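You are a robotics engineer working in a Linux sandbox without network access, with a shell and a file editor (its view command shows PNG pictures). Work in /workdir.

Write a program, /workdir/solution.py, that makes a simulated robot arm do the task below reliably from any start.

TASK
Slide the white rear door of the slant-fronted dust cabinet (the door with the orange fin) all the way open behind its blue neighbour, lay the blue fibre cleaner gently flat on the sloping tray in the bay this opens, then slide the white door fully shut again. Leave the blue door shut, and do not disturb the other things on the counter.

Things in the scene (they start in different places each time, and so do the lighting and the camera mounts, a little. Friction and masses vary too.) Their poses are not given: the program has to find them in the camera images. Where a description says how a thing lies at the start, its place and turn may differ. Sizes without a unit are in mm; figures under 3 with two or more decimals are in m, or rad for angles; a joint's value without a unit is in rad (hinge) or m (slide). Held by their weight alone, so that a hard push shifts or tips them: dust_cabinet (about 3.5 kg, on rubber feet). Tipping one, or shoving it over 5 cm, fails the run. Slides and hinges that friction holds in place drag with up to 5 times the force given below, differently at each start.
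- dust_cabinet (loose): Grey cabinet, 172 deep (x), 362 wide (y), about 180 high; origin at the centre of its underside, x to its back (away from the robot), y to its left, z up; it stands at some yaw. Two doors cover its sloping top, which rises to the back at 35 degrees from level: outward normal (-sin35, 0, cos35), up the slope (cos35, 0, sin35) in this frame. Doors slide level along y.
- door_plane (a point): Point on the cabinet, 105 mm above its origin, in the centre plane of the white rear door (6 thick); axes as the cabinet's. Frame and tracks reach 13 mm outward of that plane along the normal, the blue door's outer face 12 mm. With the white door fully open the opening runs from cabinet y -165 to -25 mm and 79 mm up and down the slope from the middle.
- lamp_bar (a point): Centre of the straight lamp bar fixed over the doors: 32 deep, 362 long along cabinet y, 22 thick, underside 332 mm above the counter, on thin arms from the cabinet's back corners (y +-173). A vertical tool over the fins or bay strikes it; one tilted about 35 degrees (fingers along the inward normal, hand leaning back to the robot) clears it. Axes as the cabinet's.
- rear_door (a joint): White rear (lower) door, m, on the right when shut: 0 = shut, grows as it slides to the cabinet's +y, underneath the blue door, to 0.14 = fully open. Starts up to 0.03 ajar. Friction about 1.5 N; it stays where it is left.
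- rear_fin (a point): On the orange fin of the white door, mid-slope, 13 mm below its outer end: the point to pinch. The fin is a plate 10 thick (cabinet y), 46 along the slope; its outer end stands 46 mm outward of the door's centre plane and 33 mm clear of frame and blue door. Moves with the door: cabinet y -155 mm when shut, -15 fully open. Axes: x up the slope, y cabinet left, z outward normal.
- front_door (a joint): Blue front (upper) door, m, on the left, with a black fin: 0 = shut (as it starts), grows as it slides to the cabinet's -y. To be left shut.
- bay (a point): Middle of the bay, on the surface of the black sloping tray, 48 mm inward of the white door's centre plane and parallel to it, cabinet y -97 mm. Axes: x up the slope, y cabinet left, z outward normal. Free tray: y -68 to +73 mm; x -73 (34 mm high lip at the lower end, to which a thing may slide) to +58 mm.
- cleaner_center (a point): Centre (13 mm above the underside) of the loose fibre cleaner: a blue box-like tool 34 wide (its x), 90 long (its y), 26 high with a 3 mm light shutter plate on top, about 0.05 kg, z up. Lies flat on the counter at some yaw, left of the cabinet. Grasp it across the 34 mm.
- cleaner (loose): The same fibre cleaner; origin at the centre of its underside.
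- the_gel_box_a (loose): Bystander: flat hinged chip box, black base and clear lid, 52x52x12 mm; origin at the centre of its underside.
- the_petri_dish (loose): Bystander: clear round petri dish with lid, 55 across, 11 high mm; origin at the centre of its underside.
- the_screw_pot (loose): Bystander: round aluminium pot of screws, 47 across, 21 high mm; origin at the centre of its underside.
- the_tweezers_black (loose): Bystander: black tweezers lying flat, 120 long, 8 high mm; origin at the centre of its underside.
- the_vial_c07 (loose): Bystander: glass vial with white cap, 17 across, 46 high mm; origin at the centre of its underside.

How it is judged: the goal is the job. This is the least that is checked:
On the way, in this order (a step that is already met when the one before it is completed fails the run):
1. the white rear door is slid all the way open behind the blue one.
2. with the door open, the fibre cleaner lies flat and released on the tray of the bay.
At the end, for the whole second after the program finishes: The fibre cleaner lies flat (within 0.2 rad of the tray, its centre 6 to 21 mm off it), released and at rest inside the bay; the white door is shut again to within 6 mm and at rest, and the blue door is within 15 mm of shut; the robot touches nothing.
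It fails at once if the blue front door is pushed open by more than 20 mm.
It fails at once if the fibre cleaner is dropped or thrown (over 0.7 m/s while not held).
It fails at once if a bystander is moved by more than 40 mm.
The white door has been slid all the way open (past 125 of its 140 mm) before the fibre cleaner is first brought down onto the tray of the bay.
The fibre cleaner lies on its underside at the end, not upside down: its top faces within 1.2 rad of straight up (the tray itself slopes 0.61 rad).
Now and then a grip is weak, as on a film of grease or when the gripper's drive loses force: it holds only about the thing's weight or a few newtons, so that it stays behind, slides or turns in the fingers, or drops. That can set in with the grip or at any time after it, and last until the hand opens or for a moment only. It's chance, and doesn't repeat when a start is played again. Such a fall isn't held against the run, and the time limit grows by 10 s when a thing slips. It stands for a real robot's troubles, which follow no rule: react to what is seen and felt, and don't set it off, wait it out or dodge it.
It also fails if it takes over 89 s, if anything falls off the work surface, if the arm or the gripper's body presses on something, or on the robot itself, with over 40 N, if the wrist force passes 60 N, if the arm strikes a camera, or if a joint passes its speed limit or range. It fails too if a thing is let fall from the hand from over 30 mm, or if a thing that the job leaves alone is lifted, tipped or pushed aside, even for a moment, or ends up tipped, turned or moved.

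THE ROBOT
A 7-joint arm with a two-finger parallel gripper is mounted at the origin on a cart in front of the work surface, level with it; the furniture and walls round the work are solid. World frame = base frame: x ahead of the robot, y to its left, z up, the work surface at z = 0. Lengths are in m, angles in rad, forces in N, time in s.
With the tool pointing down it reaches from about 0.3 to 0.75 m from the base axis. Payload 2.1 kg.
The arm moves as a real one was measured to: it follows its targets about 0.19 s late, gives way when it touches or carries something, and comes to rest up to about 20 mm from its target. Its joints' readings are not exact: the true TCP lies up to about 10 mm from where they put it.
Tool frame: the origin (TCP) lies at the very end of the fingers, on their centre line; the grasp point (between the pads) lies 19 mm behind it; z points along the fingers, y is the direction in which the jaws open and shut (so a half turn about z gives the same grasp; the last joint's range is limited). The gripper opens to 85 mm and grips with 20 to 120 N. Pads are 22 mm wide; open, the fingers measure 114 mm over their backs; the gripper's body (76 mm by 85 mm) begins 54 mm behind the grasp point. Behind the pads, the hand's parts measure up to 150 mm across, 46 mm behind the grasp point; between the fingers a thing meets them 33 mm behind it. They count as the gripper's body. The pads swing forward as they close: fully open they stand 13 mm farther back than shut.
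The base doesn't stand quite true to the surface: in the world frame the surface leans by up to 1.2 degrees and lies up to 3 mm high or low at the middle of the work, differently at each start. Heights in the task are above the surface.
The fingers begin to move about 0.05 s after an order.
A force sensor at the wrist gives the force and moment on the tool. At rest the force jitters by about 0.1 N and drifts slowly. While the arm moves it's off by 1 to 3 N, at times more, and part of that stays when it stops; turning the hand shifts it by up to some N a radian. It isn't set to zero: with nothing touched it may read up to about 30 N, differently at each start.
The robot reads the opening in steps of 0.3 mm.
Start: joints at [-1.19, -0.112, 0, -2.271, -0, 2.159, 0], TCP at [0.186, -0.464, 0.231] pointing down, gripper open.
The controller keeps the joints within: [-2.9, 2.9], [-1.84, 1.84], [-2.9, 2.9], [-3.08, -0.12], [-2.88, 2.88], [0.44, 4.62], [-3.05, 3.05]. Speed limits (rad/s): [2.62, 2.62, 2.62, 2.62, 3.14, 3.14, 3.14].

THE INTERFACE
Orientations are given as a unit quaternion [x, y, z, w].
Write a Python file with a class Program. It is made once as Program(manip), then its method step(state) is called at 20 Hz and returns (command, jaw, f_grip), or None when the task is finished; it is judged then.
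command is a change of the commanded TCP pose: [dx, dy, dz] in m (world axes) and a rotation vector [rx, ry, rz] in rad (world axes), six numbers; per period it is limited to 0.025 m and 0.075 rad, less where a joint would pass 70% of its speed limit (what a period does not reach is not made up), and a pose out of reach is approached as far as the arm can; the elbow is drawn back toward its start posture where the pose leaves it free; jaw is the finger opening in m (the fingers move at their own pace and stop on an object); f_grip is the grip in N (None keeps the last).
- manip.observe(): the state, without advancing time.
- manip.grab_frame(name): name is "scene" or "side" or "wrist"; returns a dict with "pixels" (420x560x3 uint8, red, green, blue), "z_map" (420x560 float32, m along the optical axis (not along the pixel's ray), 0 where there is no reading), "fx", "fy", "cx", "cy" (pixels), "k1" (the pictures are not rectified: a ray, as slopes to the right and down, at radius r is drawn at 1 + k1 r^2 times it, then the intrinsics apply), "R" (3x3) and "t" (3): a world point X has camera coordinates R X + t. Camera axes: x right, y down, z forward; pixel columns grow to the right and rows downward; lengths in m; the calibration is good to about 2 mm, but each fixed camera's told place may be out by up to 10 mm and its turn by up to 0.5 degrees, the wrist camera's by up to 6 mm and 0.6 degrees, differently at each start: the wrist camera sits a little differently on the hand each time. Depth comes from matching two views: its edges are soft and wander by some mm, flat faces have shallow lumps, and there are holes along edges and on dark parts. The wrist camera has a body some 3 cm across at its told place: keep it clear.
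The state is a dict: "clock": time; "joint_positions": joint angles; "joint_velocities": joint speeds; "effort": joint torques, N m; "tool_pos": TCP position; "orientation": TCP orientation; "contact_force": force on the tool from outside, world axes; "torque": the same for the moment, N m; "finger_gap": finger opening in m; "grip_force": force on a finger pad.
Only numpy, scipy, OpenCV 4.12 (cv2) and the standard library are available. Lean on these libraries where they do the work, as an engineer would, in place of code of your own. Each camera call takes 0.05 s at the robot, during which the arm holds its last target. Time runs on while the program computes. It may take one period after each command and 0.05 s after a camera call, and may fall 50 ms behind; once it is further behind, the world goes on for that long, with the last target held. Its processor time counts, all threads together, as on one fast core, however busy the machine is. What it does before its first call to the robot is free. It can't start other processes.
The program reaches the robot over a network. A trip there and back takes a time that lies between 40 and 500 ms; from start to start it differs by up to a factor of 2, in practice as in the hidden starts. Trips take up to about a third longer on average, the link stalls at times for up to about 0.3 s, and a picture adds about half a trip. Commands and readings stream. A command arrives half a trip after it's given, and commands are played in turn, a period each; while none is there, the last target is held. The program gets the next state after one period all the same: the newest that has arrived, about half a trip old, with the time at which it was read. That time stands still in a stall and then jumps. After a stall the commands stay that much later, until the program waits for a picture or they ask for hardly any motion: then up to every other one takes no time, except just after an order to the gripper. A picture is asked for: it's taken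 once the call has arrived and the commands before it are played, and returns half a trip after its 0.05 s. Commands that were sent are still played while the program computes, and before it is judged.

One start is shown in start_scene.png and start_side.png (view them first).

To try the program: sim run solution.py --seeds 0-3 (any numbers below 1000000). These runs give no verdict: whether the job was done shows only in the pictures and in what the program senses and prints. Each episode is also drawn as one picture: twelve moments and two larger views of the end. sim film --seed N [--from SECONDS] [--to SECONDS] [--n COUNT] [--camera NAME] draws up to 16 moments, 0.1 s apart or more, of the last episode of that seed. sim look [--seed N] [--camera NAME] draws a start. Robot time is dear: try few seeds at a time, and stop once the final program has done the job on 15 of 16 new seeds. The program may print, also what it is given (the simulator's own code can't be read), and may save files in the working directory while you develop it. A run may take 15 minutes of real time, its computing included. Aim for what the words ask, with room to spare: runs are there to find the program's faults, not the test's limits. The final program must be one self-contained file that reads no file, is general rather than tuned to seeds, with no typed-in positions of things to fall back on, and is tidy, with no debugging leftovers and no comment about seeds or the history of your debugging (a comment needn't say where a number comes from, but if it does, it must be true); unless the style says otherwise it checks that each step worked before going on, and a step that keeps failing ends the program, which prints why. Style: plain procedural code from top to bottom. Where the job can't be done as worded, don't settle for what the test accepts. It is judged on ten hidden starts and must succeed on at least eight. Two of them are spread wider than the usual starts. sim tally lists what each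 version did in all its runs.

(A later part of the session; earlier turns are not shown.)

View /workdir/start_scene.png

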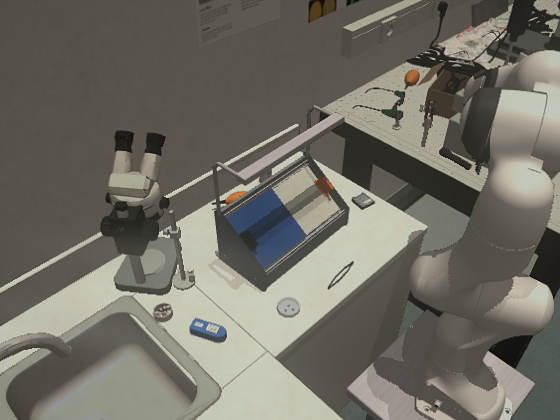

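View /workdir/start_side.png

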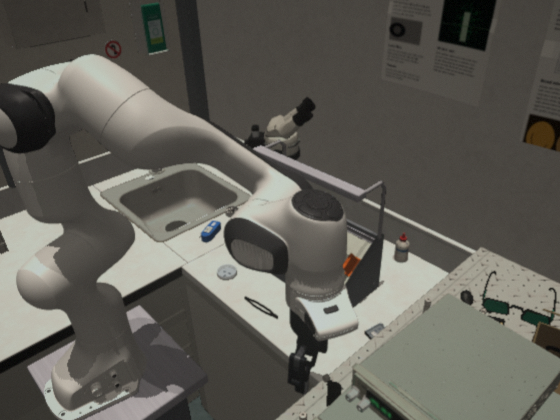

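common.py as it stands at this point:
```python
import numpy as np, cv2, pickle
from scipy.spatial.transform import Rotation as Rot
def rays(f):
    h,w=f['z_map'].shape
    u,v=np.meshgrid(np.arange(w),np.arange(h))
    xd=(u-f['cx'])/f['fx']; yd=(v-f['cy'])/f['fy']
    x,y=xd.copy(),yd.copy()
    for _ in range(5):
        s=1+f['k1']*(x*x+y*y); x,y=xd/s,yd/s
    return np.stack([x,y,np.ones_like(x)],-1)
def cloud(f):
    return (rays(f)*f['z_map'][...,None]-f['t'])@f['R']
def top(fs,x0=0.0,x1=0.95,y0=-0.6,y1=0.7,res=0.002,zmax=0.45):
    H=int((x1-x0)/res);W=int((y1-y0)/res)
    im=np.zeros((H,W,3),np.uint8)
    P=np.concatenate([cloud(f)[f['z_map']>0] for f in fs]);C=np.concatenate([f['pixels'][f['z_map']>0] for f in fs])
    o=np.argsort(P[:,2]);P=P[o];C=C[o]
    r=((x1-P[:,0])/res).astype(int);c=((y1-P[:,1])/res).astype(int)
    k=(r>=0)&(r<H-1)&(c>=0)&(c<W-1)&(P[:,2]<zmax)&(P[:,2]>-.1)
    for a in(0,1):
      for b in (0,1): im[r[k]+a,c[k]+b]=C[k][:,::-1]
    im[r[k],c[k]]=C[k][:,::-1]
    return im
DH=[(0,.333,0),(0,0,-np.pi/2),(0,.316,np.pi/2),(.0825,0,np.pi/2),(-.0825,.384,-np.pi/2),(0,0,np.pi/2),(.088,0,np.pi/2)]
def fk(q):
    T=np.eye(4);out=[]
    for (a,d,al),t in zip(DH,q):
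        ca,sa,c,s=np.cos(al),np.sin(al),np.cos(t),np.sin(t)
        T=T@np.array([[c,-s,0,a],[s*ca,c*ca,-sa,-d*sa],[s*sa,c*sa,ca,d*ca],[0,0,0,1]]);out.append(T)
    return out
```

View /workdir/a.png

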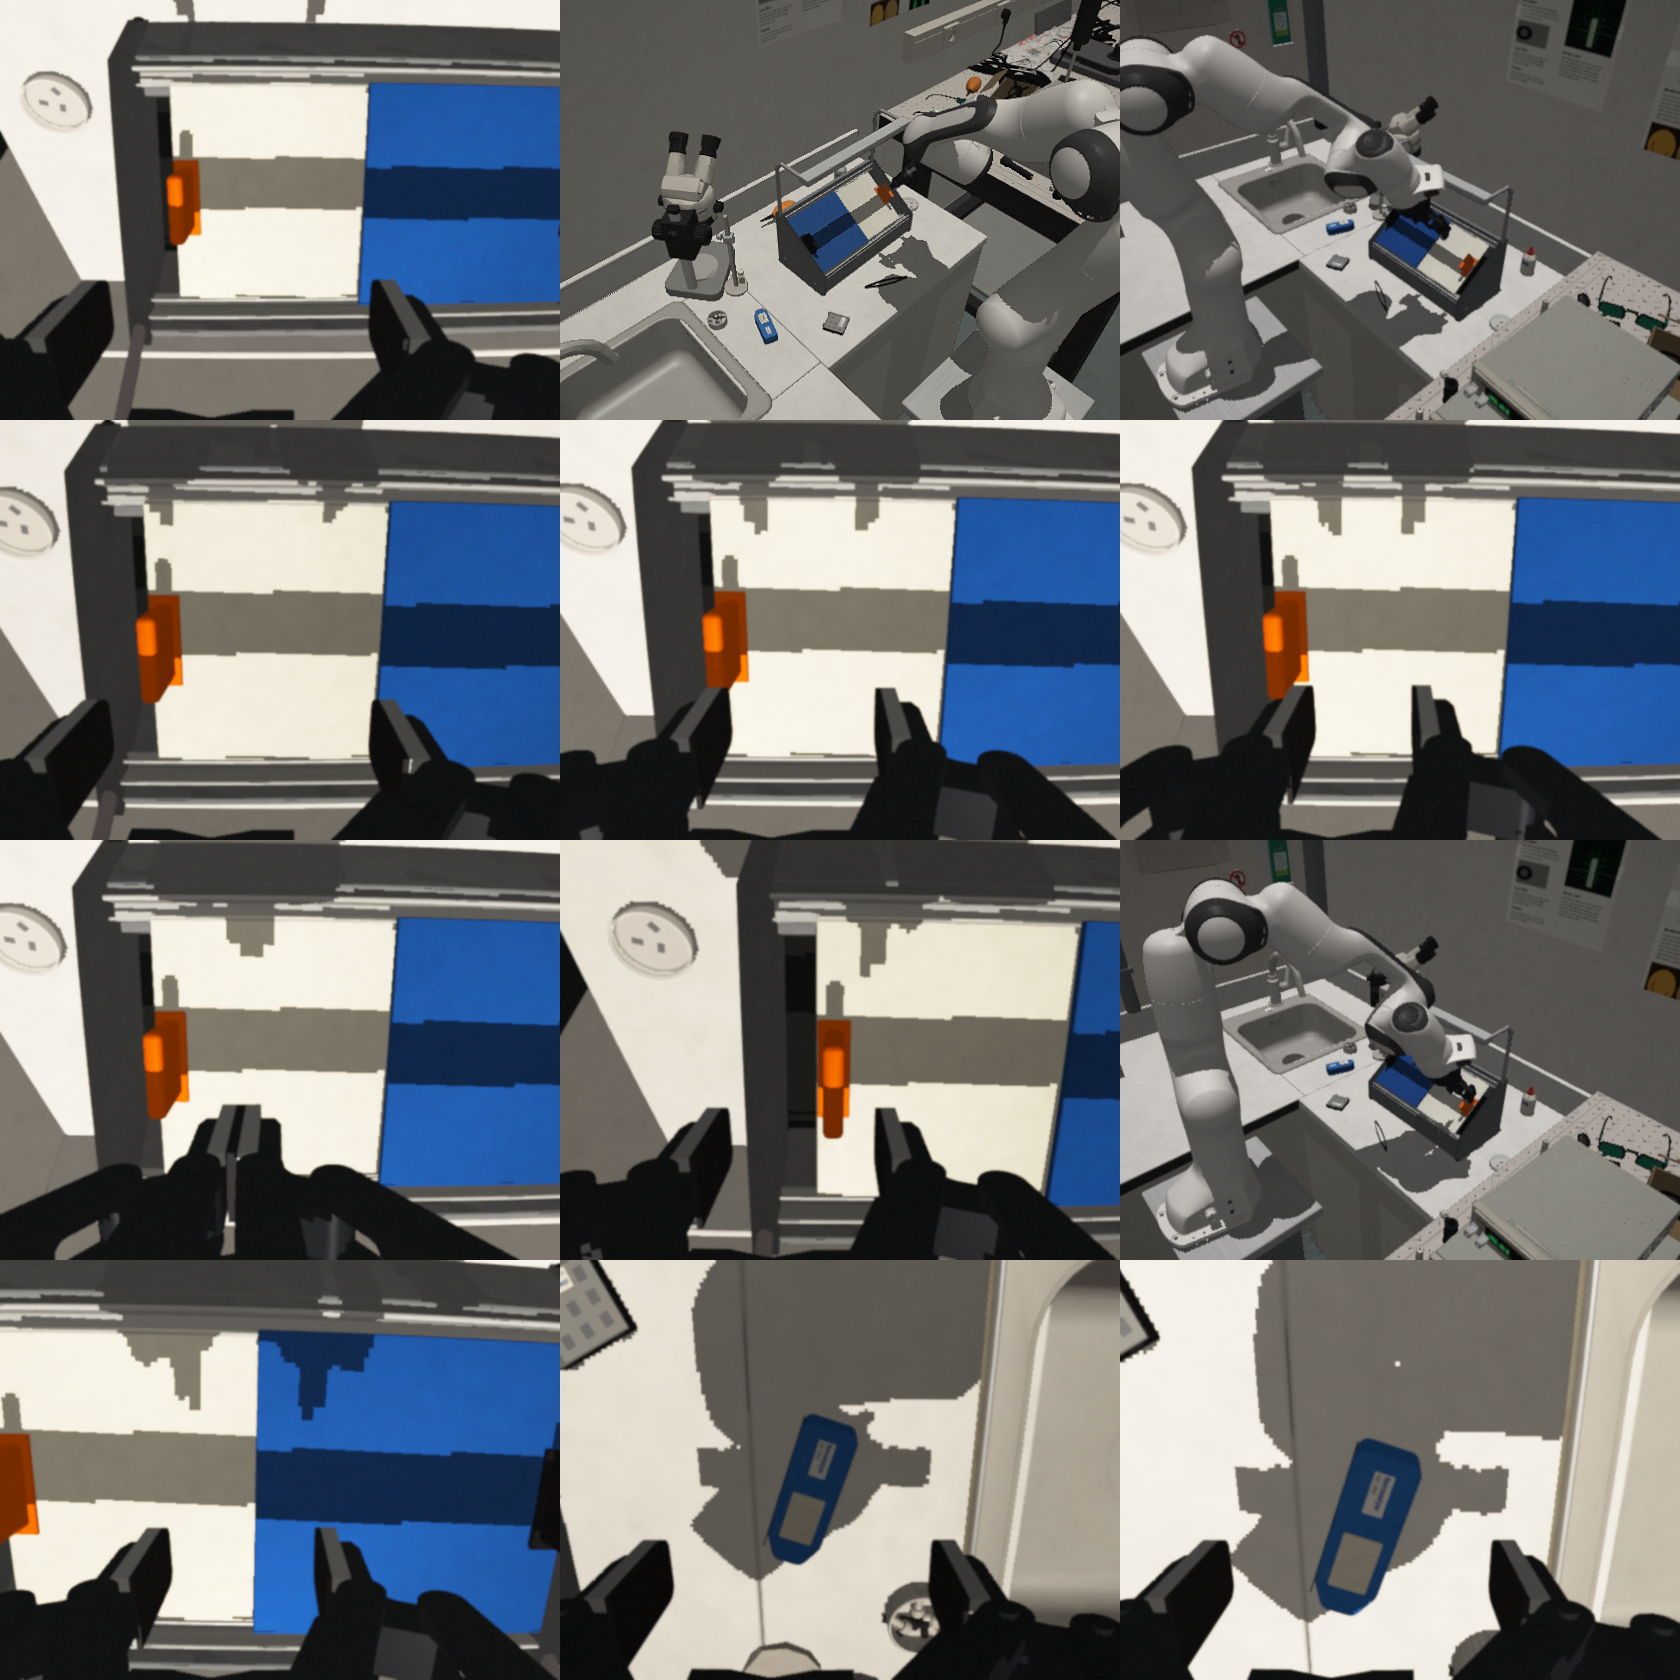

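```bash
cd /workdir; cat >> common.py <<'E'
Q0=np.array([-1.19,-0.112,0,-2.271,0,2.159,0])
LO=np.array([-2.9,-1.84,-2.9,-3.08,-2.88,.44,-3.05]);HI=np.array([2.9,1.84,2.9,-.12,2.88,4.62,3.05]);VM=np.array([2.62]*4+[3.14]*3)
def tcp(q):
    Ts=fk(q);T=Ts[-1];p=T[:3,3]+T[:3,2]*.2804
    J=np.array([np.r_[np.cross(t[:3,2],p-t[:3,3]),t[:3,2]] for t in Ts]).T
    return p,T[:3,:3],J
def ikstep(q,p,R,k,W=np.ones(7),its=3):
    for i in range(its):
        pp,RR,J=tcp(q);e=np.r_[p-pp,Rot.from_matrix(R@RR.T).as_rotvec()]
        Ji=J.T@np.linalg.inv(J@J.T+1e-5*np.eye(6))
        dq=Ji@e
        if i==0: dq=dq+(np.eye(7)-np.linalg.pinv(J)@J)@(k*W*(Q0-q))
        q=np.clip(q+dq,LO,HI)
    return q
E
python3 - <<'E'
from common import *
from scipy.optimize import least_squares
np.set_printoptions(precision=3,suppress=True,linewidth=200)
L=[pickle.load(open(f'data/p1_{i}.pkl','rb'))[0] for i in (8,9)]
def sim(log,k,W):
    q=Q0.copy();out=[]
    for st,p,qq,j in log:
        q=ikstep(q,p,Rot.from_quat(qq).as_matrix(),k,W,2);out.append(q)
    return np.array(out)
for name,W in dict(all=np.ones(7),no1=np.r_[0,np.ones(6)],no17=np.r_[0,np.ones(5),0],no7=np.r_[np.ones(6),0],q3=np.r_[0,0,1,0,0,0,0]).items():
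  for k in (.005,.01,.02,.05):
    r=[]
    for log in L:
        m=np.array([l[0]['joint_positions'] for l in log]);s=sim(log,k,W);r.append(np.sqrt(np.mean((m[8:]-s[:-8])**2)))
    print(name,k,np.array(r),s[100],s[-1])
print(m[108],m[-1])
E
```

```text
all 0.005 [0.158 0.185] [-0.387 -0.15   0.097 -2.499  0.908  2.76  -1.297] [-1.656 -0.777  2.05  -1.968  0.862  2.182 -0.046]
all 0.01 [0.187 0.217] [-0.419 -0.15   0.129 -2.498  0.915  2.756 -1.302] [-1.64  -0.8    2.027 -1.965  0.89   2.164 -0.06 ]
all 0.02 [0.205 0.232] [-0.469 -0.151  0.178 -2.496  0.927  2.751 -1.309] [-1.621 -0.832  1.997 -1.961  0.926  2.14  -0.078]
all 0.05 [0.218 0.244] [-0.545 -0.153  0.253 -2.494  0.944  2.742 -1.32 ] [-1.605 -0.861  1.972 -1.957  0.957  2.118 -0.093]
no1 0.005 [0.079 0.065] [-0.279 -0.15  -0.01  -2.502  0.883  2.771 -1.28 ] [-1.725 -0.692  2.144 -1.979  0.756  2.244  0.012]
no1 0.01 [0.134 0.056] [-0.22  -0.151 -0.068 -2.504  0.869  2.778 -1.271] [-1.689 -0.733  2.096 -1.974  0.809  2.214 -0.018]
no1 0.02 [0.538 0.056] [-0.125 -0.153 -0.163 -2.507  0.845  2.788 -1.254] [-1.65  -0.786  2.04  -1.967  0.873  2.175 -0.052]
no1 0.05 [0.626 0.09 ] [ 0.052 -0.162 -0.339 -2.514  0.793  2.808 -1.219] [-1.627 -0.822  2.006 -1.962  0.915  2.147 -0.073]
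no17 0.005 [0.064 0.068] [-0.308 -0.15   0.019 -2.501  0.89   2.768 -1.285] [-1.726 -0.691  2.145 -1.98   0.754  2.245  0.012]
no17 0.01 [0.052 0.059] [-0.276 -0.15  -0.013 -2.502  0.882  2.772 -1.28 ] [-1.691 -0.731  2.098 -1.974  0.806  2.216 -0.016]
no17 0.02 [0.044 0.052] [-0.227 -0.151 -0.062 -2.504  0.87   2.777 -1.272] [-1.65  -0.786  2.041 -1.967  0.873  2.175 -0.052]
no17 0.05 [0.313 0.344] [-0.157 -0.152 -0.131 -2.506  0.853  2.785 -1.26 ] [ 0.398  0.403  0.097 -2.026 -0.058  2.427  0.531]
no7 0.005 [0.196 0.184] [-0.413 -0.15   0.123 -2.498  0.914  2.757 -1.301] [-1.654 -0.78   2.046 -1.967  0.867  2.179 -0.048]
no7 0.01 [0.232 0.213] [-0.466 -0.151  0.175 -2.496  0.926  2.751 -1.309] [-1.637 -0.806  2.022 -1.964  0.896  2.16  -0.063]
no7 0.02 [0.252 0.225] [-0.542 -0.153  0.25  -2.494  0.943  2.742 -1.32 ] [-1.618 -0.838  1.992 -1.96   0.932  2.136 -0.081]
no7 0.05 [0.263 0.23 ] [-0.64  -0.157  0.346 -2.491  0.965  2.731 -1.334] [-1.601 -0.868  1.966 -1.957  0.965  2.112 -0.097]
q3 0.005 [0.089 0.072] [-0.332 -0.15   0.042 -2.5    0.895  2.766 -1.289] [-1.66  -0.772  2.055 -1.969  0.856  2.186 -0.043]
q3 0.01 [0.094 0.069] [-0.319 -0.15   0.029 -2.501  0.892  2.767 -1.287] [-1.586 -0.899  1.941 -1.953  0.996  2.088 -0.111]
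q3 0.02 [0.104 0.079] [-0.3   -0.15   0.011 -2.501  0.888  2.769 -1.284] [-1.507 -1.148  1.766 -1.931  1.226  1.886 -0.199]
q3 0.05 [0.291 0.14 ] [-0.28  -0.15  -0.009 -2.502  0.883  2.771 -1.28 ] [-1.505 -1.81   1.385 -1.92   1.738  1.318 -0.24 ]
[-0.202 -0.164 -0.097 -2.52   0.842  2.757 -1.25 ] [-1.597 -0.704  2.037 -2.062  0.824  2.271 -0.036]
```

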